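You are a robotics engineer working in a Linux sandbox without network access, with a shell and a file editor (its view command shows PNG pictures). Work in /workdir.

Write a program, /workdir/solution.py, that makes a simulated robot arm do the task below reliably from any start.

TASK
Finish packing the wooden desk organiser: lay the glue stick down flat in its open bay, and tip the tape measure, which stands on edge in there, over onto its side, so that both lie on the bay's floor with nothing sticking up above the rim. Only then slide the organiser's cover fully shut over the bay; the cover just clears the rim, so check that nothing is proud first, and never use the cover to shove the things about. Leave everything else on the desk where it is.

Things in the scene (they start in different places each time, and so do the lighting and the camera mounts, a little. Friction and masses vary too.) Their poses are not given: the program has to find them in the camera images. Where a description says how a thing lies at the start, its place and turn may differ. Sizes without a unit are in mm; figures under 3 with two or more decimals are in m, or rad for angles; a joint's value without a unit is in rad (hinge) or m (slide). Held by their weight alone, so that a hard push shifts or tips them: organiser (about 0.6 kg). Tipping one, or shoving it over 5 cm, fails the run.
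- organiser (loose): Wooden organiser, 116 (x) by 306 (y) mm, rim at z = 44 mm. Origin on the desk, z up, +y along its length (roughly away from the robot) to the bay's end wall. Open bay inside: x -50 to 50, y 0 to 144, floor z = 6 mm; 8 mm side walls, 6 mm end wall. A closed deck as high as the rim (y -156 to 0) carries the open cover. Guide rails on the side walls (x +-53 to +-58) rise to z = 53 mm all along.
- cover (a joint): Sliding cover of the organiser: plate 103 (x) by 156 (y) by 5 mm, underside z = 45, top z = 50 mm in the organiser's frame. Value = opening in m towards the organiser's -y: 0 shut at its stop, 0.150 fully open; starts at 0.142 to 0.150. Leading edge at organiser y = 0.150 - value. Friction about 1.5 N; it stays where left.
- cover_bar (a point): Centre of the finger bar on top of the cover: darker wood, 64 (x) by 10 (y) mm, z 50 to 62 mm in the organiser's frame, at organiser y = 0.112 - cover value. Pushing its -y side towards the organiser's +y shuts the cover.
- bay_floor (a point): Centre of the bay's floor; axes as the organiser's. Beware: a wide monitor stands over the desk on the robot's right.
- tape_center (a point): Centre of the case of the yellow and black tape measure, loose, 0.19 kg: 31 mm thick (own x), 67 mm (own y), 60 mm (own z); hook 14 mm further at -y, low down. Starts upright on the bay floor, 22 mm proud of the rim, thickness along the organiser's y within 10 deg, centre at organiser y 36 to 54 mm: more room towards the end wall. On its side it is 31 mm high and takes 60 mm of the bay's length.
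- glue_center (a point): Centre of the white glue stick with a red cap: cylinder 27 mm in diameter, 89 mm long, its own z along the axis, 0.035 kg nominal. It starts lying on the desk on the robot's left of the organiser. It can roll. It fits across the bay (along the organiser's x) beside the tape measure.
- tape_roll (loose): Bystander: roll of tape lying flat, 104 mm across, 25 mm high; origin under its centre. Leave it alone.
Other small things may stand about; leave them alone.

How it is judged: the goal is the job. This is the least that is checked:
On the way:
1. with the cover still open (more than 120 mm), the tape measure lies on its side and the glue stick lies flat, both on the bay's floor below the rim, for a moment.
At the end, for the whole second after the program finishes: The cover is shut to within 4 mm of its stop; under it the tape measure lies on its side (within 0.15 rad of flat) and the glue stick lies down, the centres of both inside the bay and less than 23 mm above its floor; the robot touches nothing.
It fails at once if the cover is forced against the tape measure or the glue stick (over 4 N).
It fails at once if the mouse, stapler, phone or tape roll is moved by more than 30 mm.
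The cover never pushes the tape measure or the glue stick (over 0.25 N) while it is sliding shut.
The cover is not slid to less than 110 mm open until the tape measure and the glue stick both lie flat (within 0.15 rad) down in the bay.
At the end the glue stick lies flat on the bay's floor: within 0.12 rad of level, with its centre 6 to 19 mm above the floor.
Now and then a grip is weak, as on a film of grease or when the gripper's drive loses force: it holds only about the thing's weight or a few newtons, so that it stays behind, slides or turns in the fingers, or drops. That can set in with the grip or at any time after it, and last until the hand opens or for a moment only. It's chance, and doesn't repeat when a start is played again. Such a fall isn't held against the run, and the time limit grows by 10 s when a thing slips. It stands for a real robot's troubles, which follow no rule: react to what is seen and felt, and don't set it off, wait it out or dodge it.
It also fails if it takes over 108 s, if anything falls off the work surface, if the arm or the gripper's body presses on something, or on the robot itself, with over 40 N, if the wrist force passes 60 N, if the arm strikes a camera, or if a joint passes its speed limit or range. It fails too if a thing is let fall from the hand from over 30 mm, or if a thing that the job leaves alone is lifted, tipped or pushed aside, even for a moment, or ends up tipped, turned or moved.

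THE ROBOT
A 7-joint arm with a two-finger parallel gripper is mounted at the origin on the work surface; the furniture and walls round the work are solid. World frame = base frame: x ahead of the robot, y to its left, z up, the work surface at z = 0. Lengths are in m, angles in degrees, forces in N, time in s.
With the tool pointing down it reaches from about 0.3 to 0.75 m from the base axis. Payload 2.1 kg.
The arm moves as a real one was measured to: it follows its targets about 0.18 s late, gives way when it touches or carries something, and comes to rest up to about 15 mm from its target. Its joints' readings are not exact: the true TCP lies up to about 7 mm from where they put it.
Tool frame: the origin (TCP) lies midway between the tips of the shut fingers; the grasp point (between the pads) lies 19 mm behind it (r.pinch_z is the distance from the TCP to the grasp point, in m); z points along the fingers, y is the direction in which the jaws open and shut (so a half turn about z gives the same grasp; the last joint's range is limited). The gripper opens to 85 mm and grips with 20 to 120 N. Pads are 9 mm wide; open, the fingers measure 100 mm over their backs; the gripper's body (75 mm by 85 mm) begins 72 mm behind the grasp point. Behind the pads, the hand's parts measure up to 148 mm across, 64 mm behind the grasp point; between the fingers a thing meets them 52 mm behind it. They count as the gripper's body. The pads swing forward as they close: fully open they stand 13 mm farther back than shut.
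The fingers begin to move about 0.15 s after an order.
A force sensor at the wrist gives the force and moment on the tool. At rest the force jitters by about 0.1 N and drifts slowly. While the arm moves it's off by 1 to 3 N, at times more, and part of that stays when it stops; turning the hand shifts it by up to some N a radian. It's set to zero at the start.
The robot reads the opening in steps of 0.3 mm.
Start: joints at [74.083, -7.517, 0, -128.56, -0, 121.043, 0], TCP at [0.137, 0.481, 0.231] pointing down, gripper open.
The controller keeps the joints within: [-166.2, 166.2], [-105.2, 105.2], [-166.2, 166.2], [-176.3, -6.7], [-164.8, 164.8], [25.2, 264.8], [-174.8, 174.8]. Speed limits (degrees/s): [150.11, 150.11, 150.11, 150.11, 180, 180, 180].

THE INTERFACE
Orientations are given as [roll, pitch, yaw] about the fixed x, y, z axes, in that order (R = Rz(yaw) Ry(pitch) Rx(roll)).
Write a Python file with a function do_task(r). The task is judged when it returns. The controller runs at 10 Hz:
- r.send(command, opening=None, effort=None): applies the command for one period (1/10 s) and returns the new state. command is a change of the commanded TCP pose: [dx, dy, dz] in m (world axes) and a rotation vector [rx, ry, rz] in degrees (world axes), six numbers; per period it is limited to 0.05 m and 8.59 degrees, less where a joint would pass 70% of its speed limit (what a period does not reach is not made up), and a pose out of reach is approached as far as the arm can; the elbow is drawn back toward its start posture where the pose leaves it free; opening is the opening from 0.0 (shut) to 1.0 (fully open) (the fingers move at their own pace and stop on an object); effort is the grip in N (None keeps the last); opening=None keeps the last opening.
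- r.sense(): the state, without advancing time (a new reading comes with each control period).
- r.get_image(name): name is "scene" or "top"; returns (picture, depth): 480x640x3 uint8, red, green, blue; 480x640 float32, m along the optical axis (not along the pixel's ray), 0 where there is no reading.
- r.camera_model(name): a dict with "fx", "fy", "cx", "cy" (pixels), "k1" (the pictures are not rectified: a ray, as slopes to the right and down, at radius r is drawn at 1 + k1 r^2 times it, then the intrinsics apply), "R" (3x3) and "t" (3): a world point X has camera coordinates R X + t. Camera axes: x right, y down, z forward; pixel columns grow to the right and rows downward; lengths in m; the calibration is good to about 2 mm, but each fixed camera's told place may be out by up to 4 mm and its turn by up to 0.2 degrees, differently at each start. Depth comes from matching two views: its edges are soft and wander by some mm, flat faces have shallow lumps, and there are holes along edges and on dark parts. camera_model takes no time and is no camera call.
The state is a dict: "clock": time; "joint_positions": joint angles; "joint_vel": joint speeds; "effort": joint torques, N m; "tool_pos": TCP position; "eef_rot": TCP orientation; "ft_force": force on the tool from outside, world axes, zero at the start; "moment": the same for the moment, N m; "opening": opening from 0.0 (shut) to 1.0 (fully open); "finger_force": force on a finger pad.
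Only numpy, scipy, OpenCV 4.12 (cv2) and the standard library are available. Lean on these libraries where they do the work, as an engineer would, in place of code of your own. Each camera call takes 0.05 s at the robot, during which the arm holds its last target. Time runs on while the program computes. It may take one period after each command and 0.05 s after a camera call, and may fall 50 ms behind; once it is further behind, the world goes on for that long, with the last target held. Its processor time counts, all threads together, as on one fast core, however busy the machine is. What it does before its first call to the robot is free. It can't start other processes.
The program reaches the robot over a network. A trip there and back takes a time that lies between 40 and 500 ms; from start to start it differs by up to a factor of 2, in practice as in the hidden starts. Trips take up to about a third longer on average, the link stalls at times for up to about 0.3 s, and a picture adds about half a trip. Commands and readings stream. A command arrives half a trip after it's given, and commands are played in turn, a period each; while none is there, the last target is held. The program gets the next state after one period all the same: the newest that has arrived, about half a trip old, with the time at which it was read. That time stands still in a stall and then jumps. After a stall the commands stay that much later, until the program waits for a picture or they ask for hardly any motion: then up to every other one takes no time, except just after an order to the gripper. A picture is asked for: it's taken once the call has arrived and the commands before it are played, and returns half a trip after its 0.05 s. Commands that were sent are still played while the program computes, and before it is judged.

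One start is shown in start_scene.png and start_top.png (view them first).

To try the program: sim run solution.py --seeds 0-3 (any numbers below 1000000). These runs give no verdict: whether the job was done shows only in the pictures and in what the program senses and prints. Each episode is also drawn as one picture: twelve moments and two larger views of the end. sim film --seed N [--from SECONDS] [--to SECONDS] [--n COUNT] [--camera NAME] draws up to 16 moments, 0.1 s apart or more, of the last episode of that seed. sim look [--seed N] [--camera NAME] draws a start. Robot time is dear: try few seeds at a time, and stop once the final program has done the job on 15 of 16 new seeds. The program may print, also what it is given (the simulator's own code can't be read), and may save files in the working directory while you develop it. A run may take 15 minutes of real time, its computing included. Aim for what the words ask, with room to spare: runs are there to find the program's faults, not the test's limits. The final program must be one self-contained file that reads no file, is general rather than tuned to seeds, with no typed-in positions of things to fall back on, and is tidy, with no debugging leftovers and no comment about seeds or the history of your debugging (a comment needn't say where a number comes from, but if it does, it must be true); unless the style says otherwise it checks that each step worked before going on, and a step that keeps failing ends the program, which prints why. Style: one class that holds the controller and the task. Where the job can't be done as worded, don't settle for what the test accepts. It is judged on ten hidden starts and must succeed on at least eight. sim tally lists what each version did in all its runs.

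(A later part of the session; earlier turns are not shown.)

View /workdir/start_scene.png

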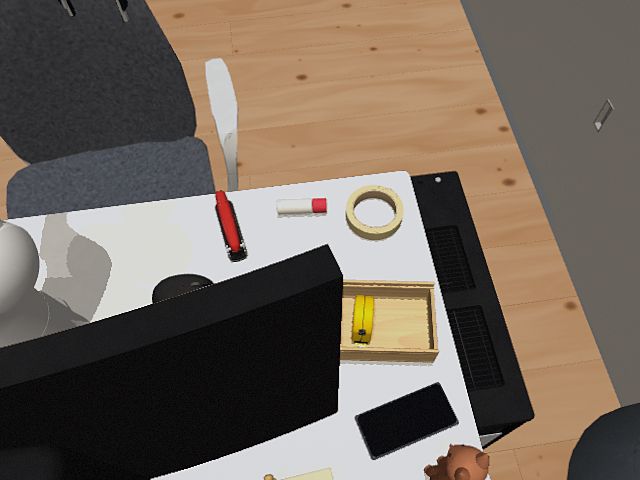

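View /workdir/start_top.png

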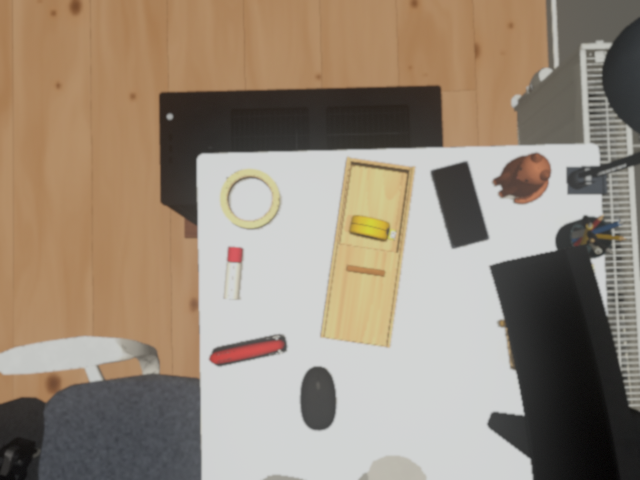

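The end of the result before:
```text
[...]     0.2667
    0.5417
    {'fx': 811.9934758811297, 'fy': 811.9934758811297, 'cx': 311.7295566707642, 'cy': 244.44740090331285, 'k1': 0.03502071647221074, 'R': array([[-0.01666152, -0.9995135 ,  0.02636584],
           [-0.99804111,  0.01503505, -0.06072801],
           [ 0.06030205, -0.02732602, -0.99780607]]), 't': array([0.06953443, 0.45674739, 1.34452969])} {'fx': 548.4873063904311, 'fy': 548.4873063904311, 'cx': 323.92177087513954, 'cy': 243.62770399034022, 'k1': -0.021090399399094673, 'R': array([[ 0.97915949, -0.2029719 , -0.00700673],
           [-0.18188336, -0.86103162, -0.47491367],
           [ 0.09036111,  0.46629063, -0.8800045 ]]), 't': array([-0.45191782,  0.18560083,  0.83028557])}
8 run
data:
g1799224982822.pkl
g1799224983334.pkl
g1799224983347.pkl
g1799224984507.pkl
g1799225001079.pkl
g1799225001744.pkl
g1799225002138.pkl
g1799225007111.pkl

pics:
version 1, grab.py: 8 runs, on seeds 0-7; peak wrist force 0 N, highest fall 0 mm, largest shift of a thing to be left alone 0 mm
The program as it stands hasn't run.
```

```bash
cd /workdir; cat > viz.py <<'E'
import numpy as np, cv2, pickle, glob
def cloud(depth,m):
    v,u=np.mgrid[:480,:640]
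    x=(u-m['cx'])/m['fx']; y=(v-m['cy'])/m['fy']; a,b=x.copy(),y.copy()
    for _ in range(5):
        f=1+m['k1']*(a*a+b*b); a,b=x/f,y/f
    P=np.stack([a*depth,b*depth,depth],-1)
    return (P-m['t'])@m['R']
def proj(X,m):
    c=X@m['R'].T+m['t']; a=c[...,0]/c[...,2]; b=c[...,1]/c[...,2]; f=1+m['k1']*(a*a+b*b)
    return np.stack([m['fx']*a*f+m['cx'],m['fy']*b*f+m['cy']],-1)
def hcol(z,valid,lo=-0.01,hi=0.08):
    c=cv2.applyColorMap(np.clip((z-lo)/(hi-lo)*255,0,255).astype(np.uint8),cv2.COLORMAP_TURBO); c[~valid]=0; return c
if __name__=='__main__':
    D=[pickle.load(open(f,'rb')) for f in sorted(glob.glob('data/g*.pkl'))]
    for n in('top','scene'):
        ims=[d[n][0][...,::-1] for d in D]
        cv2.imwrite(f'all_{n}.png',np.vstack([np.hstack(ims[i:i+3]) for i in (0,3)]+[np.hstack(ims[6:8]+[ims[0]*0])]))
    d=D[0]; rows=[]
    for n,sl in(('top',np.s_[130:400,190:520]),('scene',np.s_[150:420,190:520])):
        P=cloud(d[n][1],d[n+'_m']); print(-d[n+'_m']['R'].T@d[n+'_m']['t'])
        rows.append(np.hstack([d[n][0][...,::-1][sl],hcol(P[...,2],d[n][1]>0)[sl]]))
    cv2.imwrite('z.png',cv2.resize(np.vstack(rows),None,fx=2.7,fy=2.7,interpolation=cv2.INTER_NEAREST))
E
python3 viz.py
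```

View /workdir/all_top.png

View /workdir/all_scene.png

View /workdir/z.png

```text
[0.37186075 0.10083697 1.37417633]
[ 0.41462698 -0.32408994  0.81742114]
```

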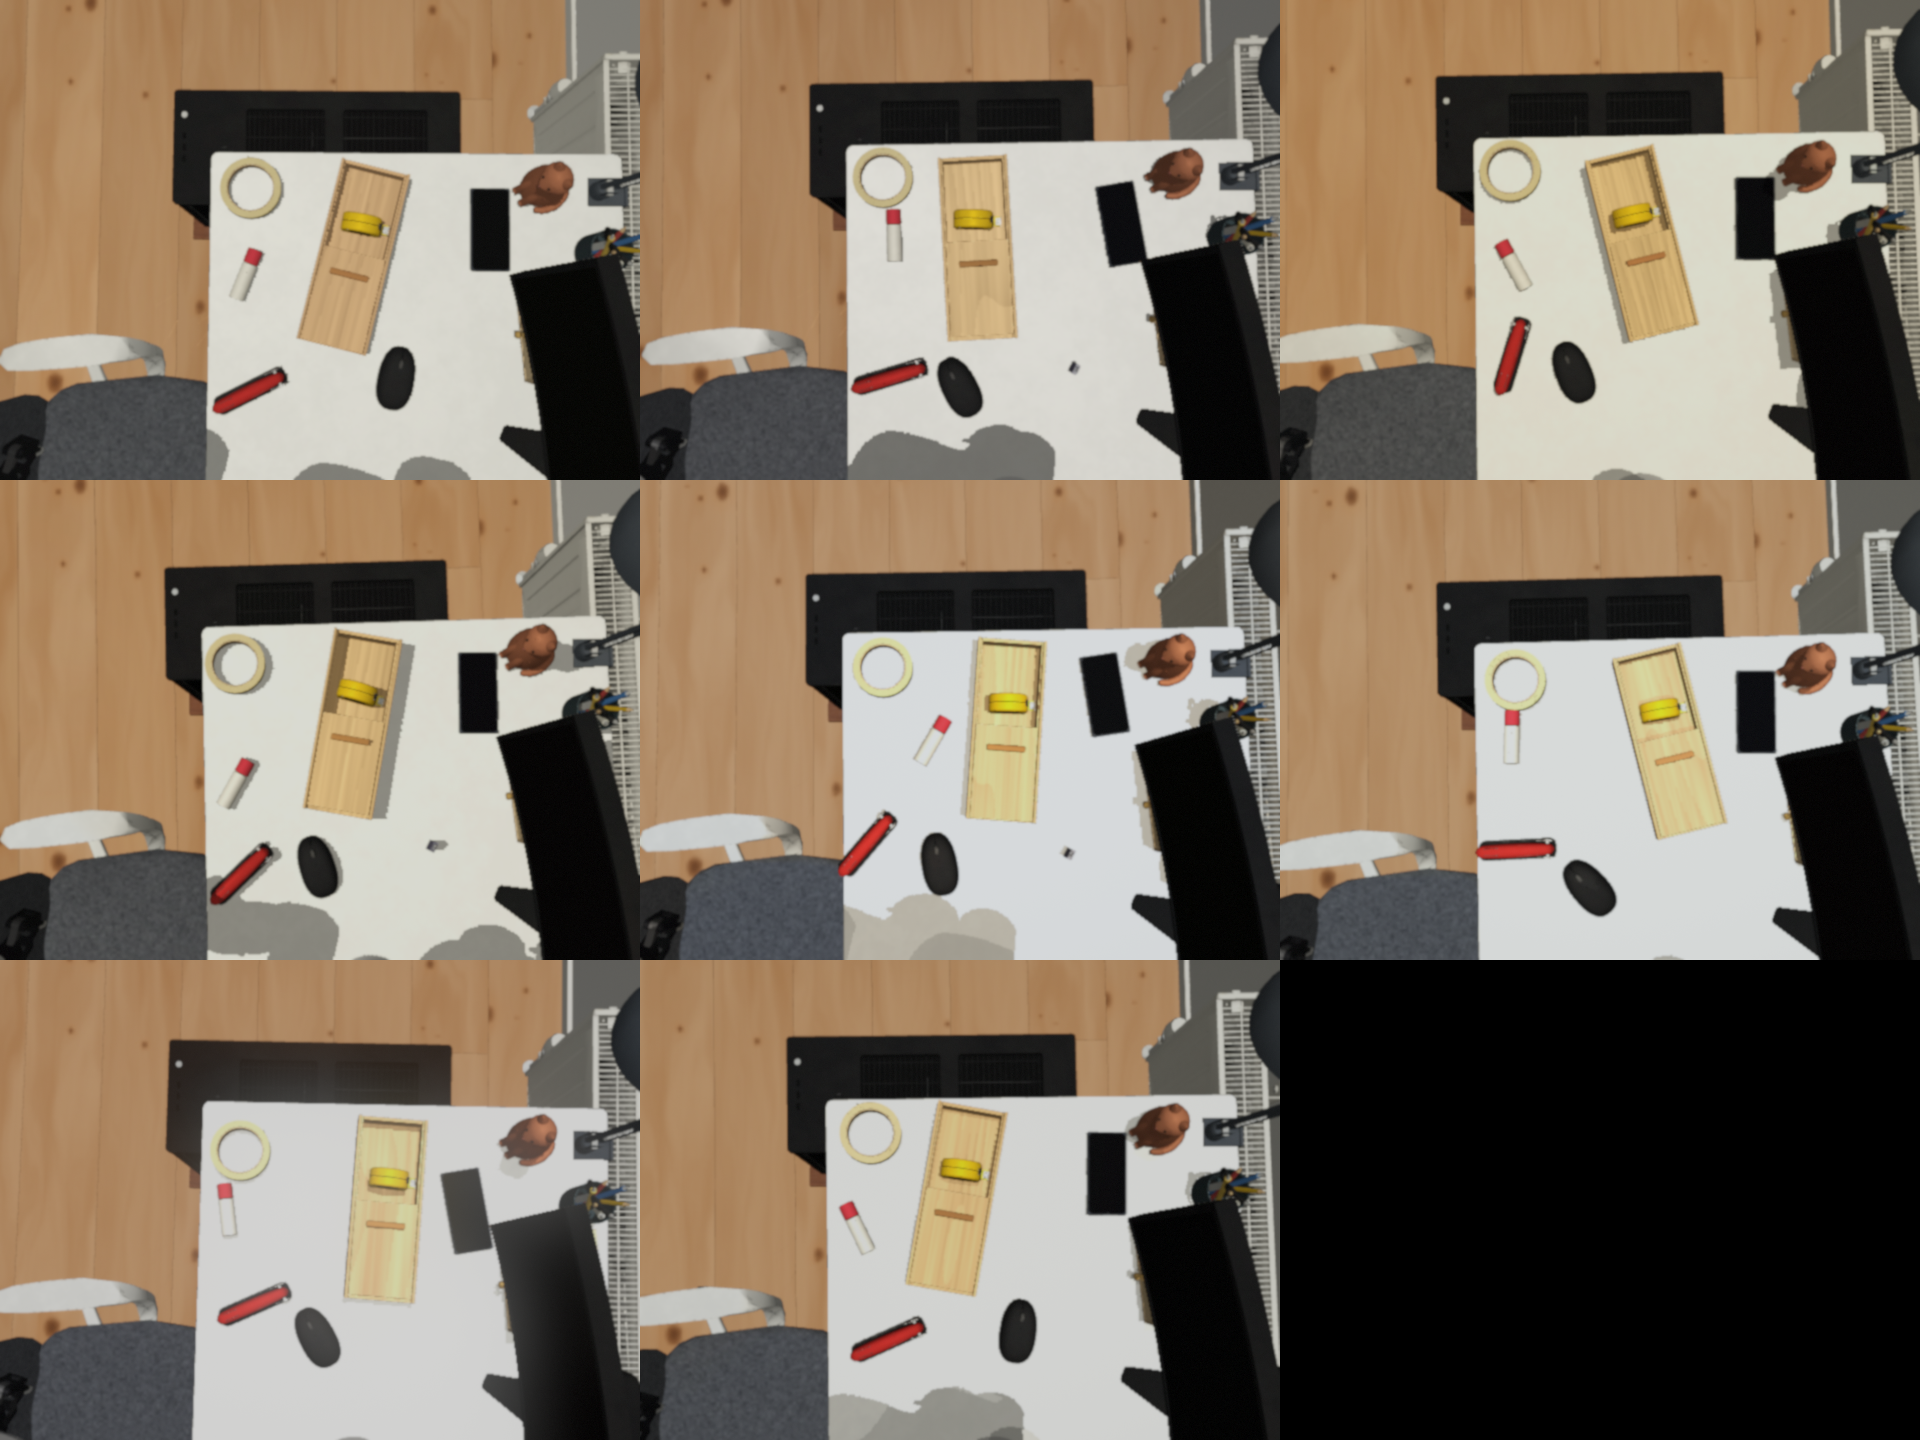

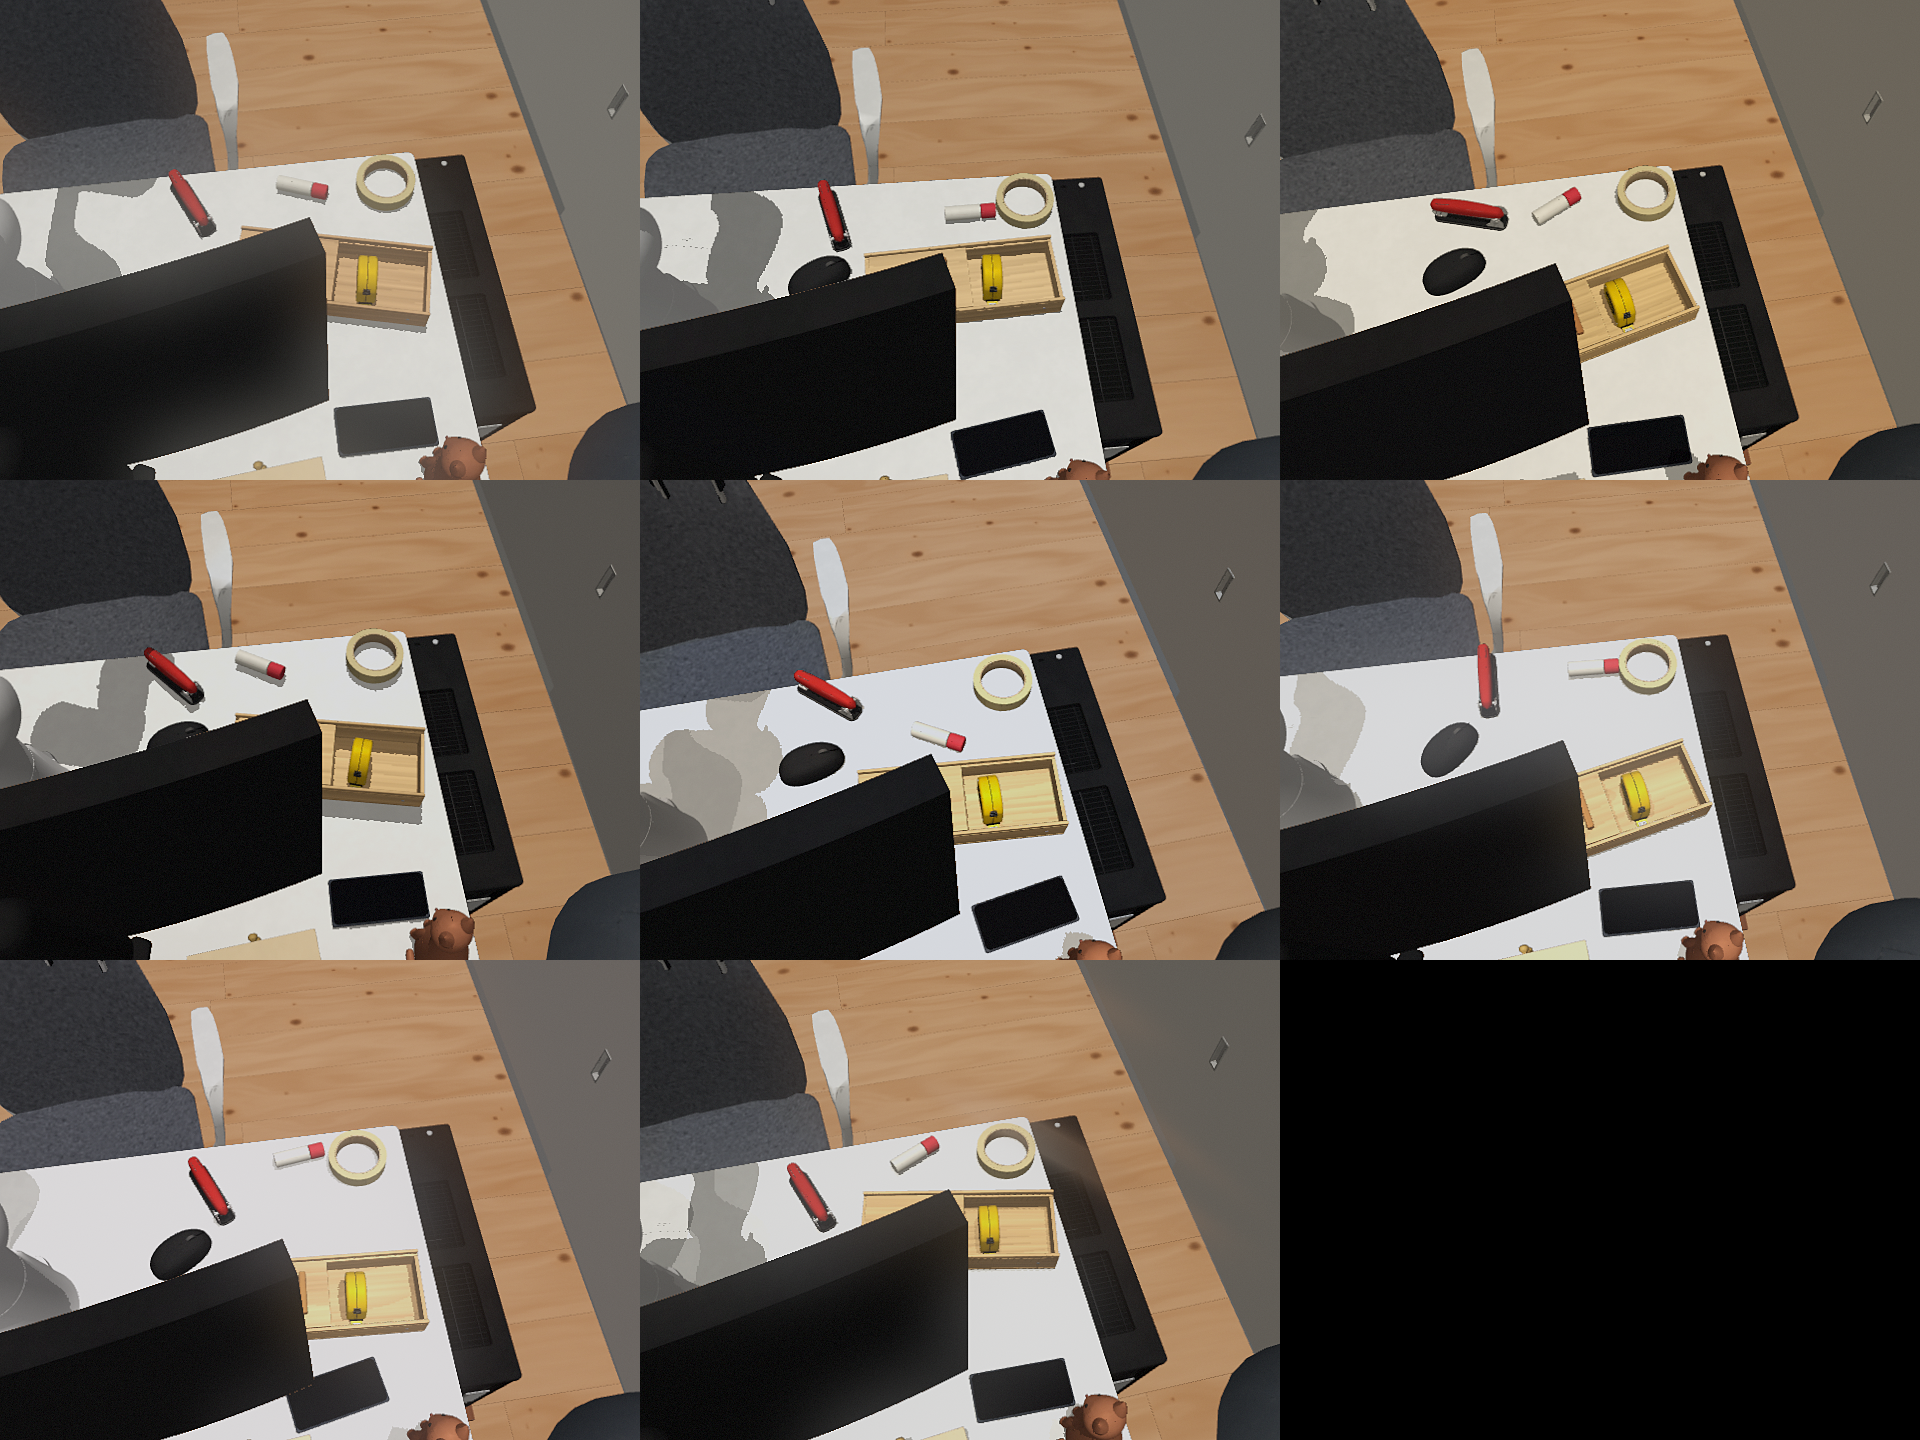

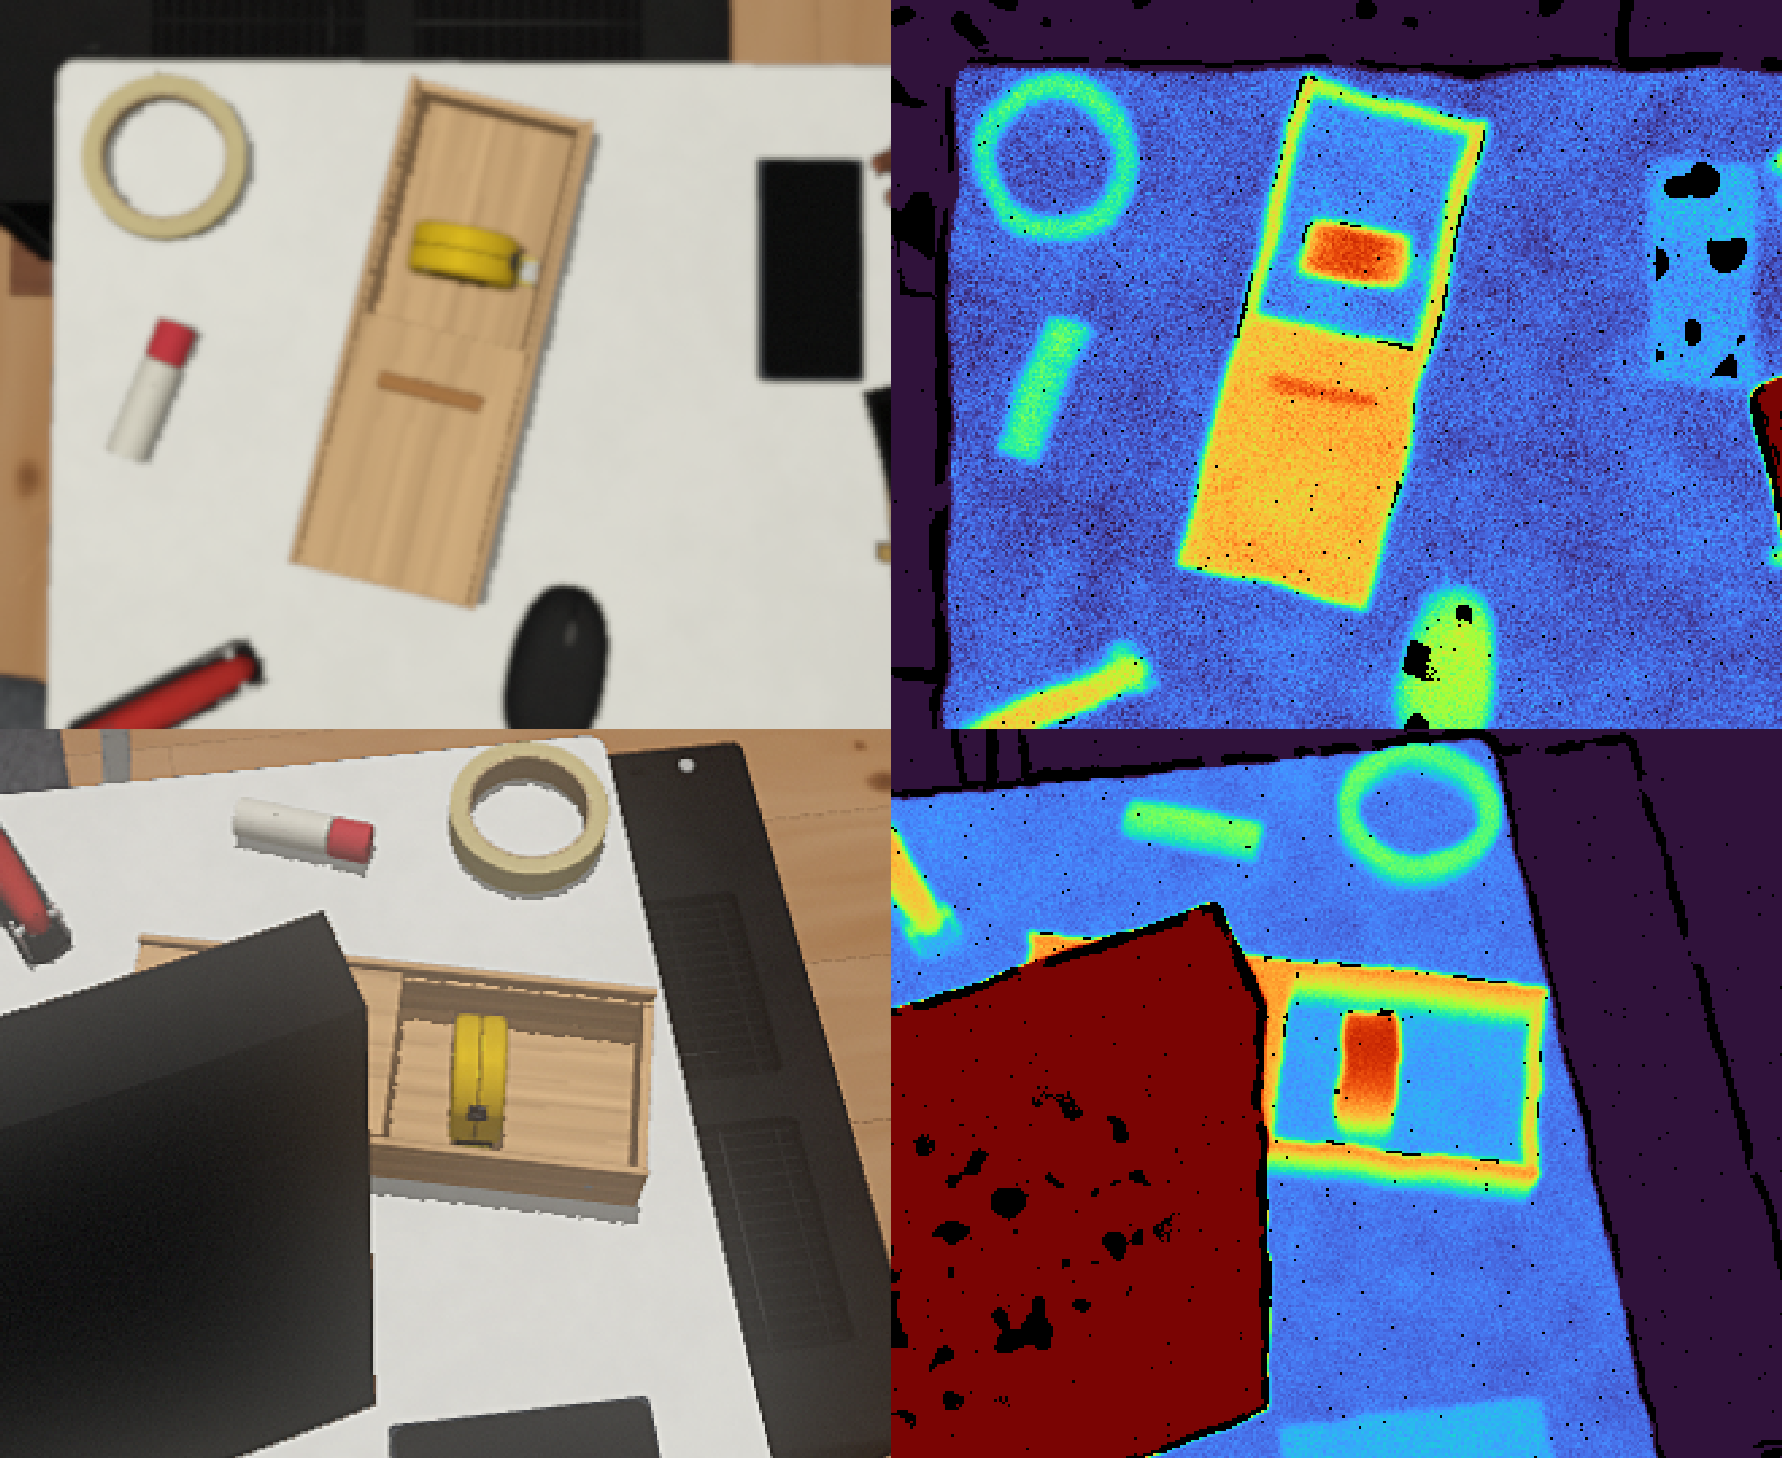

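```bash
cd /workdir; cat > probe.py <<'E'
import numpy as np, pickle, time
from scipy.spatial.transform import Rotation as Ro
def do_task(r):
    s=r.sense(); log=[]; shots=[]
    st=dict(p=s['tool_pos'].copy(),R=Ro.from_euler('xyz',s['eef_rot'],degrees=True))
    def step(p,R,op=None):
        s=r.send(np.r_[p-st['p'],(R*st['R'].inv()).as_rotvec(degrees=True)],op); st['p']=p.copy(); st['R']=R
        log.append((p.copy(),R.as_euler('xyz',degrees=True),s))
    def go(p,yaw,T,op=None,hold=10,lin=False):
        p=np.array(p,float);p0=st['p'].copy();R0=st['R'];R1=Ro.from_euler('xyz',[180,0,yaw],degrees=True);w=(R1*R0.inv()).as_rotvec()
        n=int(T*10)
        for i in range(1,n+1):
            u=i/n; 
            if not lin:u=u*u*(3-2*u)
            step(p0+u*(p-p0),Ro.from_rotvec(w*u)*R0,op)
        for i in range(hold): step(p,R1,op)
    def shot(): shots.append((r.get_image('top'),r.get_image('scene'),r.sense()))
    shot()
    go([.5,.25,.12],0,2.5); shot()
    go([.5,.25,.12],-90,2); shot()
    go([.5,.25,.12],-90,.5,op=.32); shot()
    go([.56,.08,.12],-90,1.5,op=0); shot()
    go([.56,.08,.12],0,2,op=0); shot()
    go([.59,.08,.12],0,2,lin=True)
    go([.56,.08,.12],0,2,lin=True)
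    go([.56,.11,.12],0,2,lin=True)
    go([.56,.08,.12],0,2,lin=True)
    go([.56,.08,.09],0,2,lin=True); shot()
    go([.56,.08,.12],0,2,lin=True)
    pickle.dump((log,shots,r.camera_model('top'),r.camera_model('scene')),open('data/probe.pkl','wb'))
E
sim run probe.py --seeds 0; ls pics
python3 - <<'E'
import pickle,numpy as np
np.set_printoptions(precision=1,suppress=True,linewidth=200)
log,shots,mt,ms=pickle.load(open('/workdir/data/probe.pkl','rb'))
for p,e,s in log[::2]: print('%.2f'%s['clock'],p*1e3,(s['tool_pos']-p)*1e3,(s['eef_rot']-e+180)%360-180,s['ft_force'],'%.2f'%s['opening'])
E
```

```text
seed 0: ran (36.63 s)
  peaks (forces smoothed over 0.04 s; joint_speed as a share of its limit): {'wrist_N': 0.72, 'joint_speed': 0.37}
seed 0 drawn, picture: /workdir/pics/film_9_0.png
1 run
film_9_0.png
0.53 [138.9 480.1 231.5] [-1.7  1.1  0.5] [-0.  -0.   0.3] [-0.1  0.   0.1] 1.00
0.71 [151.7 472.  227.6] [-14.3   9.2   4.5] [-0.  -0.   2.9] [-0.3 -0.1  0. ] 1.00
0.93 [175.  457.2 220.4] [-31.9  22.1  11.4] [0.1 0.  6.9] [-0.7  0.2 -0.3] 1.00
1.13 [206.6 437.  210.6] [-44.2  31.5  15.9] [ 0.2  0.6 10. ] [-0.1  0.8 -0.1] 1.00
1.33 [244.4 412.9 198.9] [-53.2  39.3  17.6] [ 0.4  0.8 12.1] [-1.2  0.6 -0.2] 1.00
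1.52 [286.1 386.3 186.1] [-61.3  45.   19.7] [ 0.6  0.9 13.9] [-0.7  0.9  0.2] 1.00
1.71 [329.5 358.7 172.7] [-68.9  48.1  23.5] [ 0.8  0.8 15.4] [ 0.6  0.5 -0.3] 1.00
1.93 [372.3 331.4 159.4] [-68.8  44.7  25.8] [ 0.9  0.6 15.3] [ 1.2  0.2 -0. ] 1.00
2.13 [412.3 305.9 147.1] [-69.3  42.2  25. ] [ 0.8  0.4 14.9] [-0.2  0.3  0.6] 1.00
2.30 [447.3 283.6 136.3] [-72.2  38.   22.4] [ 0.4  0.3 15.1] [0.1 0.6 0.4] 1.00
2.53 [475.1 265.9 127.7] [-56.1  22.5  16.9] [-0.3  0.  11.9] [-1.4 -0.6  0.2] 1.00
2.73 [493.4 254.2 122. ] [-42.9  13.5  13.1] [-0.4 -0.   9. ] [ 1.1  0.2 -1.2] 1.00
2.92 [500. 250. 120.] [-26.1   3.2   7.4] [-0.5  0.   5.5] [ 1.5 -0.7 -0.3] 1.00
3.13 [500. 250. 120.] [-9.7 -6.9  1.8] [-0.7  0.   2.3] [ 0.6 -0.7 -0.4] 1.00
3.33 [500. 250. 120.] [-4.5 -8.8  0.1] [-0.8 -0.   1.4] [ 0.5 -0.5 -0.3] 1.00
3.53 [500. 250. 120.] [-4.8 -6.4  0.3] [-0.6  0.   1.2] [ 0.4 -0.1 -0.3] 1.00
3.73 [500. 250. 120.] [-5.  -5.4  0.2] [-0.4  0.1  1.1] [ 0.3 -0.3 -0.3] 1.00
3.92 [500. 250. 120.] [-5.1 -5.2 -0. ] [-0.3  0.2  1. ] [ 0.2 -0.4 -0.2] 1.00
4.65 [500. 250. 120.] [-5.4 -4.3 -0.2] [-0.1  0.3  3.4] [ 0.5 -0.2 -0.2] 1.00
4.85 [500. 250. 120.] [-5.4 -4.2 -0.3] [-0.1  0.3  9.1] [ 0.4 -0.7 -0.3] 1.00
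5.05 [500. 250. 120.] [-5.4 -4.3 -0.3] [-0.   0.3 15.1] [ 0.3 -0.6 -0.1] 1.00
5.25 [500. 250. 120.] [-5.3 -4.5 -0.3] [-0.1  0.3 19.5] [ 0.3 -1.5  0.1] 1.00
5.45 [500. 250. 120.] [-5.3 -4.5 -0.3] [-0.1  0.3 22.2] [ 0.1 -0.6  0.2] 1.00
5.64 [500. 250. 120.] [-5.3 -4.5 -0.3] [-0.2  0.3 23.6] [-0.2 -0.8 -0.1] 1.00
5.85 [500. 250. 120.] [-5.3 -4.5 -0.3] [-0.3  0.2 22.1] [ 0.4 -1.  -0.3] 1.00
6.05 [500. 250. 120.] [-5.3 -4.5 -0.3] [-0.3  0.1 19.4] [ 0.1 -0.9  0.1] 1.00
6.21 [500. 250. 120.] [-5.2 -4.6 -0.3] [-0.3  0.1 17. ] [-0.4 -1.3  0.2] 1.00
6.44 [500. 250. 120.] [-5.2 -4.7 -0.3] [-0.3  0.   8.8] [-0.3 -0.9 -0.4] 1.00
6.65 [500. 250. 120.] [-5.2 -4.7 -0.3] [-0.3  0.   3.2] [ 0.1 -1.  -0.2] 1.00
6.85 [500. 250. 120.] [-5.2 -4.6 -0.3] [-0.3 -0.   1.3] [ 0.1 -1.   0. ] 1.00
7.05 [500. 250. 120.] [-5.6 -4.  -0.4] [-0.4  0.   1. ] [-0.2 -1.1  0. ] 1.00
7.25 [500. 250. 120.] [-5.9 -3.5 -0.6] [-0.4  0.1  0.8] [-0.2 -0.9 -0.3] 1.00
7.44 [500. 250. 120.] [-6.  -3.3 -0.7] [-0.5  0.2  0.8] [-0.2 -0.9 -0.2] 1.00
8.13 [500. 250. 120.] [-6.4 -2.8 -1. ] [-0.6  0.3  0.7] [ 0.2 -0.9 -0.4] 1.00
8.33 [500. 250. 120.] [-6.5 -2.6 -1. ] [-0.6  0.4  0.7] [ 0.1 -1.2 -0.1] 0.81
8.52 [500. 250. 120.] [-6.7 -2.4 -1.1] [-0.6  0.4  0.6] [-0.1 -0.9 -0.2] 0.49
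8.71 [500. 250. 120.] [-6.8 -2.1 -1.2] [-0.7  0.5  0.6] [-0.  -1.1  0. ] 0.32
8.94 [500. 250. 120.] [-7.  -1.9 -1.3] [-0.7  0.6  0.6] [-0.  -1.1 -0. ] 0.32
9.12 [500. 250. 120.] [-7.1 -1.7 -1.4] [-0.8  0.6  0.5] [-0.2 -1.   0.1] 0.32
9.32 [500. 250. 120.] [-7.2 -1.6 -1.4] [-0.8  0.6  0.5] [-0.2 -1.   0.1] 0.32
10.07 [500.8 247.8 120. ] [-8.   0.5 -1.5] [-0.8  0.6  0.5] [-0.1 -1.2  0.1] 0.32
10.28 [506.2 232.3 120. ] [-13.2  15.6  -1.5] [-0.8  0.6  0.5] [-0.4 -1.1  0.1] 0.29
10.47 [515.6 205.9 120. ] [-19.5  35.9  -1.5] [-0.7  0.5 -0.1] [ 0.  -0.5  0.2] 0.00
10.65 [527.  173.5 120. ] [-24.7  54.9  -1.6] [-0.7  0.4 -1.1] [ 0.  -0.8  0.5] 0.00
10.88 [538.9 139.8 120. ] [-23.7  57.8  -1.5] [-0.6  0.3 -1.6] [-0.5 -1.1 -0.2] 0.00
11.08 [549.5 109.8 120. ] [-21.6  51.1  -1.3] [-0.5  0.2 -1.8] [-0.  -1.4 -0.8] 0.00
11.28 [557.1  88.3 120. ] [-20.2  40.   -1.1] [-0.4  0.1 -1.7] [-0.6 -1.   0.2] 0.00
11.47 [560.  80. 120.] [-15.2  20.5   0.3] [-0.2  0.  -1.6] [ 0.1 -1.4 -1.2] 0.00
11.68 [560.  80. 120.] [-9.2  3.6  0.8] [-0.  -0.  -1.5] [-0.1 -2.   0.3] 0.00
11.88 [560.  80. 120.] [-7.2 -1.1  0.2] [-0.  -0.  -1.5] [-0.1 -1.2 -0.3] 0.00
12.07 [560.  80. 120.] [-7.1 -0.1  0. ] [-0.   0.  -1.4] [ 0.1 -1.1 -0.2] 0.00
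12.28 [560.  80. 120.] [-7.1  0.7  0. ] [-0.   0.1 -1.3] [-0.1 -0.9 -0.2] 0.00
12.47 [560.  80. 120.] [-7.1  0.8 -0. ] [-0.1  0.2 -1.3] [-0.3 -0.8  0.1] 0.00
13.18 [560.  80. 120.] [-7.1  1.2 -0.1] [-0.1  0.3 -3.9] [-0.  -0.8 -0.1] 0.00
13.38 [560.  80. 120.] [-7.2  1.8 -0.1] [-0.1  0.4 -9.7] [-0.1 -0.9 -0.3] 0.00
13.59 [560.  80. 120.] [-7.2  2.4 -0.1] [ -0.1   0.4 -15.7] [ 0.1 -1.1 -0.4] 0.00
13.77 [560.  80. 120.] [-7.1  2.5 -0.2] [ -0.    0.4 -21.3] [-0.3 -1.   0.6] 0.00
13.97 [560.  80. 120.] [-7.   2.4 -0.2] [  0.1   0.4 -24.3] [-0.5 -1.   0.8] 0.00
14.17 [560.  80. 120.] [-6.9  2.4 -0.1] [  0.1   0.3 -25.3] [ 0.1 -0.5  0.6] 0.00
14.39 [560.  80. 120.] [-6.7  2.3 -0. ] [  0.2   0.2 -22.7] [ 0.4 -1.2 -0. ] 0.00
14.57 [560.  80. 120.] [-6.6  2.3  0.1] [  0.2   0.2 -21.5] [ 0.4 -1.1  0.2] 0.00
14.78 [560.  80. 120.] [-6.5  2.2  0.2] [  0.3   0.1 -15.8] [ 0.4 -0.6  0.5] 0.00
14.98 [560.  80. 120.] [-6.4  2.2  0.3] [ 0.3  0.1 -9.3] [-0.1 -0.4 -0.4] 0.00
15.18 [560.  80. 120.] [-6.4  2.1  0.3] [ 0.3  0.  -4. ] [ 0.3 -0.3  0.1] 0.00
15.38 [560.  80. 120.] [-6.4  2.   0.3] [ 0.3  0.  -2.1] [ 0.5 -0.6 -0.1] 0.00
15.58 [560.  80. 120.] [-6.4  2.1  0.3] [ 0.3  0.  -1.7] [ 0.3 -0.6 -0.2] 0.00
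15.77 [560.  80. 120.] [-6.4  2.   0.3] [ 0.3  0.  -1.6] [ 0.5 -0.6 -0. ] 0.00
15.99 [560.  80. 120.] [-6.4  2.   0.3] [ 0.3  0.  -1.5] [ 0.3 -0.4 -0.1] 0.00
16.73 [563.  80. 120.] [-9.3  2.   0.4] [ 0.3  0.  -1.5] [ 0.4 -0.3  0. ] 0.00
16.93 [566.  80. 120.] [-11.5   2.2   0.7] [ 0.4 -0.  -1.5] [ 0.6 -0.6 -0.1] 0.00
17.14 [569.  80. 120.] [-11.4   2.6   1.1] [ 0.4 -0.2 -1.5] [ 0.4 -0.1  0.2] 0.00
17.31 [572.  80. 120.] [-11.6   2.4   0.9] [ 0.4 -0.3 -1.5] [-0.  -0.4 -0.2] 0.00
17.52 [575.  80. 120.] [-10.7   2.1   0.6] [ 0.5 -0.4 -1.5] [ 0.2 -0.2 -0.5] 0.00
17.74 [578.  80. 120.] [-9.9  1.8  0.5] [ 0.5 -0.6 -1.5] [-0.1 -0.4  0. ] 0.00
17.92 [581.  80. 120.] [-10.1   1.6   0.4] [ 0.5 -0.6 -1.5] [ 0.4 -0.1 -0.1] 0.00
18.15 [584.  80. 120.] [-9.6  1.3  0.5] [ 0.5 -0.6 -1.5] [ 0.3 -0.4 -0.1] 0.00
18.34 [587.  80. 120.] [-9.8  1.1  0.5] [ 0.5 -0.6 -1.5] [ 0.3 -0.7  0. ] 0.00
18.54 [590.  80. 120.] [-9.9  1.1  0.5] [ 0.5 -0.6 -1.5] [ 0.3 -0.4  0.3] 0.00
18.74 [590.  80. 120.] [-7.3  1.1  0.4] [ 0.5 -0.6 -1.5] [ 0.1 -0.5  0.1] 0.00
18.94 [590.  80. 120.] [-5.   1.   0.4] [ 0.4 -0.6 -1.5] [ 0.7 -0.6  0.1] 0.00
19.15 [590.  80. 120.] [-4.3  1.   0.1] [ 0.4 -0.6 -1.5] [ 0.6 -0.5 -0. ] 0.00
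19.34 [590.  80. 120.] [-4.2  1.   0.2] [ 0.4 -0.6 -1.5] [ 0.4 -0.4 -0.2] 0.00
19.53 [590.  80. 120.] [-4.2  1.   0.2] [ 0.4 -0.6 -1.5] [ 0.4 -0.4 -0.1] 0.00
19.73 [587.  80. 120.] [-1.2  0.9  0.2] [ 0.4 -0.6 -1.5] [ 0.5 -0.4  0.2] 0.00
19.93 [584.  80. 120.] [1.7 0.9 0.2] [ 0.4 -0.6 -1.4] [ 0.4 -0.2 -0.1] 0.00
20.13 [581.  80. 120.] [4.5 1.2 0.1] [ 0.3 -0.5 -1.4] [ 0.4 -0.3  0.1] 0.00
20.34 [578.  80. 120.] [7.2 1.6 0. ] [ 0.3 -0.5 -1.4] [ 0.5 -0.5  0. ] 0.00
20.52 [575.  80. 120.] [10.   1.9 -0. ] [ 0.3 -0.5 -1.3] [ 0.6 -0.5  0.1] 0.00
20.73 [572.  80. 120.] [12.4  2.1 -0.4] [ 0.3 -0.4 -1.3] [ 0.4 -0.2 -0. ] 0.00
20.92 [569.  80. 120.] [13.6  2.2 -2. ] [ 0.3 -0.2 -1.3] [ 0.  -0.4 -0.4] 0.00
21.14 [566.  80. 120.] [13.9  2.3 -3.8] [ 0.2  0.1 -1.2] [ 0.4 -0.1  0.1] 0.00
21.34 [563.  80. 120.] [13.9  2.2 -4. ] [ 0.2  0.2 -1.2] [ 0.5 -0.4  0.1] 0.00
21.54 [560.  80. 120.] [13.5  2.  -3.6] [ 0.1  0.3 -1.1] [ 0.2 -0.3  0.1] 0.00
21.74 [560.  80. 120.] [ 9.9  1.9 -3.3] [ 0.1  0.5 -1.1] [ 0.5 -0.2 -0.1] 0.00
21.92 [560.  80. 120.] [ 7.1  1.7 -3.2] [ 0.1  0.6 -1.1] [ 0.3 -0.3  0.4] 0.00
22.12 [560.  80. 120.] [ 6.1  1.6 -2.9] [ 0.1  0.6 -1.1] [ 0.3 -0.4  0.1] 0.00
22.15 [560.  80. 120.] [ 6.   1.6 -2.9] [ 0.1  0.6 -1.1] [ 0.2 -0.2 -0.1] 0.00
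22.54 [560.  80. 120.] [ 5.9  1.5 -3. ] [ 0.   0.6 -1.1] [ 0.5 -0.4 -0.1] 0.00
22.74 [560.  83. 120.] [ 5.9 -1.6 -3. ] [ 0.   0.6 -1.1] [ 0.4 -0.3  0.1] 0.00
22.93 [560.  86. 120.] [ 5.8 -4.1 -3. ] [ 0.   0.6 -1. ] [ 0.4 -0.2  0.2] 0.00
23.12 [560.  89. 120.] [ 5.5 -4.7 -3. ] [ 0.   0.6 -0.8] [ 0.3 -0.4  0. ] 0.00
23.33 [560.  92. 120.] [ 5.  -4.7 -3. ] [ 0.   0.6 -0.5] [ 0.4 -0.2  0. ] 0.00
23.51 [560.  95. 120.] [ 4.7 -5.5 -3. ] [ 0.   0.6 -0.3] [ 0.3 -0.  -0. ] 0.00
23.73 [560.  98. 120.] [ 4.3 -5.8 -3. ] [0.  0.6 0. ] [ 0.3 -0.5  0.2] 0.00
23.94 [560. 101. 120.] [ 3.8 -6.  -3. ] [0.  0.6 0.3] [ 0.8 -0.3  0.1] 0.00
24.06 [560. 104. 120.] [ 3.5 -7.5 -3. ] [0.  0.6 0.5] [ 0.4 -0.4 -0.4] 0.00
24.33 [560. 107. 120.] [ 2.9 -7.  -3. ] [0.  0.6 0.8] [ 0.4 -0.6  0.2] 0.00
24.50 [560. 110. 120.] [ 2.7 -8.9 -3. ] [0.  0.6 0.9] [ 0.2 -0.6  0. ] 0.00
24.74 [560. 110. 120.] [ 2.3 -6.5 -3. ] [0.  0.6 0.9] [-0.1 -0.7  0. ] 0.00
24.94 [560. 110. 120.] [ 1.7 -3.5 -3. ] [0.  0.6 0.9] [ 0.4 -0.2 -0.2] 0.00
25.14 [560. 110. 120.] [ 1.4 -1.8 -3. ] [0.  0.6 0.9] [ 0.4 -0.5 -0. ] 0.00
25.33 [560. 110. 120.] [ 1.4 -1.8 -3. ] [0.  0.6 0.9] [ 0.4 -0.3 -0.2] 0.00
25.53 [560. 110. 120.] [ 1.4 -1.8 -3. ] [0.  0.6 0.9] [ 0.3 -0.3 -0. ] 0.00
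25.73 [560. 107. 120.] [ 1.4  1.2 -3. ] [0.  0.6 0.9] [ 0.4 -0.4  0. ] 0.00
25.78 [560. 104. 120.] [ 1.4  4.2 -3. ] [0.  0.6 0.9] [ 0.5 -0.2 -0.1] 0.00
26.14 [560. 101. 120.] [ 1.7  5.8 -3. ] [-0.   0.6  0.7] [ 0.6 -0.4 -0.1] 0.00
26.34 [560.  98. 120.] [ 2.   7.2 -3. ] [-0.   0.6  0.6] [ 0.3 -0.6 -0.2] 0.00
26.54 [560.  95. 120.] [ 2.4  7.6 -3. ] [-0.1  0.6  0.3] [ 0.5 -0.2 -0.1] 0.00
26.73 [560.  92. 120.] [ 2.9  8.2 -3. ] [-0.1  0.6  0.1] [ 0.3 -0.6 -0.1] 0.00
26.92 [560.  89. 120.] [ 3.3  9.1 -3. ] [-0.2  0.6 -0.1] [ 0.3 -0.2 -0.2] 0.00
27.12 [560.  86. 120.] [ 3.7  9.7 -3. ] [-0.2  0.6 -0.3] [ 0.7 -0.1 -0.3] 0.00
27.33 [560.  83. 120.] [ 4.1  9.9 -3. ] [-0.3  0.6 -0.6] [ 0.5 -0.1 -0.3] 0.00
27.53 [560.  80. 120.] [ 4.6 10.1 -3. ] [-0.3  0.6 -0.8] [ 0.5 -0.2  0.2] 0.00
27.73 [560.  80. 120.] [ 5.   7.3 -3. ] [-0.3  0.6 -1.1] [ 0.3 -0.3 -0.1] 0.00
27.90 [560.  80. 120.] [ 5.4  5.  -3. ] [-0.3  0.6 -1.2] [ 0.4 -0.5 -0.1] 0.00
28.14 [560.  80. 120.] [ 5.7  3.1 -3. ] [-0.3  0.6 -1.2] [ 0.4 -0.2 -0. ] 0.00
28.33 [560.  80. 120.] [ 5.7  3.1 -3. ] [-0.3  0.6 -1.2] [ 0.4 -0.3 -0. ] 0.00
28.42 [560.  80. 120.] [ 5.7  3.1 -3. ] [-0.3  0.6 -1.2] [ 0.2 -0.2  0.2] 0.00
28.74 [560.  80. 117.] [ 5.7  3.1 -0. ] [-0.3  0.6 -1.2] [ 0.3 -0.4  0.1] 0.00
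28.93 [560.  80. 114.] [5.4 3.1 2.8] [-0.3  0.6 -1.2] [ 0.5 -0.4  0.2] 0.00
29.14 [560.  80. 111.] [4.4 2.9 4.3] [-0.3  0.6 -1.2] [ 0.7 -0.6  0.2] 0.00
29.30 [560.  80. 108.] [3.6 2.8 5.8] [-0.3  0.6 -1.2] [ 0.3 -0.4 -0. ] 0.00
29.53 [560.  80. 105.] [2.5 2.6 6.7] [-0.3  0.5 -1.2] [ 0.2  0.1 -0.3] 0.00
29.73 [560.  80. 102.] [1.6 2.5 8. ] [-0.3  0.5 -1.2] [ 0.4 -0.2 -0. ] 0.00
29.94 [560.  80.  99.] [0.8 2.3 9.1] [-0.3  0.4 -1.3] [ 0.4 -0.1 -0.1] 0.00
30.14 [560.  80.  96.] [0.5 2.3 9.4] [-0.3  0.4 -1.3] [ 0.3 -0.3  0.5] 0.00
30.33 [560.  80.  93.] [0.5 2.2 9.3] [-0.3  0.4 -1.3] [ 0.4 -0.4  0.1] 0.00
30.52 [560.  80.  90.] [0.5 2.2 9.5] [-0.3  0.4 -1.3] [ 0.4 -0.5  0.1] 0.00
30.74 [560.  80.  90.] [0.6 2.2 6.9] [-0.3  0.4 -1.3] [0.  0.  0.2] 0.00
30.94 [560.  80.  90.] [0.6 2.1 4.1] [-0.3  0.4 -1.3] [ 0.1 -0.6  0.4] 0.00
31.14 [560.  80.  90.] [0.6 2.1 3. ] [-0.3  0.5 -1.3] [ 0.4 -0.3  0. ] 0.00
31.35 [560.  80.  90.] [0.7 2.1 3. ] [-0.3  0.4 -1.3] [ 0.5 -0.4 -0. ] 0.00
31.50 [560.  80.  90.] [0.7 2.1 3. ] [-0.3  0.4 -1.3] [ 0.5 -0.3  0. ] 0.00
32.36 [560.  80.  93.] [0.7 2.  0. ] [-0.3  0.4 -1.3] [ 0.6 -0.4  0.1] 0.00
32.58 [560.  80.  96.] [ 0.7  2.  -3. ] [-0.3  0.4 -1.3] [ 0.5 -0.4  0.1] 0.00
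32.77 [560.  80.  99.] [ 0.7  2.  -6. ] [-0.3  0.4 -1.3] [ 0.6 -0.4 -0.1] 0.00
32.98 [560.  80. 102.] [ 0.7  2.  -8.9] [-0.3  0.4 -1.3] [ 0.4 -0.4  0.1] 0.00
33.17 [560.  80. 105.] [  1.5   2.1 -10. ] [-0.3  0.2 -1.3] [ 0.8 -0.3  0.2] 0.00
33.37 [560.  80. 108.] [  2.7   2.3 -10. ] [-0.2 -0.1 -1.3] [ 0.5 -0.6  0.2] 0.00
33.58 [560.  80. 111.] [  3.9   2.5 -10. ] [-0.2 -0.3 -1.3] [ 0.6 -0.2 -0.1] 0.00
33.77 [560.  80. 114.] [  3.8   2.5 -10.4] [-0.2 -0.4 -1.3] [ 0.7 -0.4 -0. ] 0.00
33.98 [560.  80. 117.] [  3.4   2.4 -10.6] [-0.2 -0.4 -1.3] [ 0.3 -0.6 -0. ] 0.00
34.17 [560.  80. 120.] [  3.    2.4 -10.6] [-0.2 -0.4 -1.3] [ 0.3 -0.5  0.1] 0.00
34.37 [560.  80. 120.] [ 2.6  2.3 -7.9] [-0.2 -0.4 -1.3] [ 0.6 -0.6  0.2] 0.00
34.57 [560.  80. 120.] [ 2.3  2.3 -5.8] [-0.2 -0.4 -1.3] [ 0.2 -0.4  0.4] 0.00
34.77 [560.  80. 120.] [ 2.3  2.3 -5.6] [-0.2 -0.4 -1.3] [ 0.6 -0.2  0.3] 0.00
34.96 [560.  80. 120.] [ 2.3  2.2 -5.6] [-0.2 -0.4 -1.3] [ 0.5 -0.5  0.1] 0.00
35.17 [560.  80. 120.] [ 2.3  2.2 -5.6] [-0.2 -0.4 -1.3] [ 0.3 -0.2  0. ] 0.00
```

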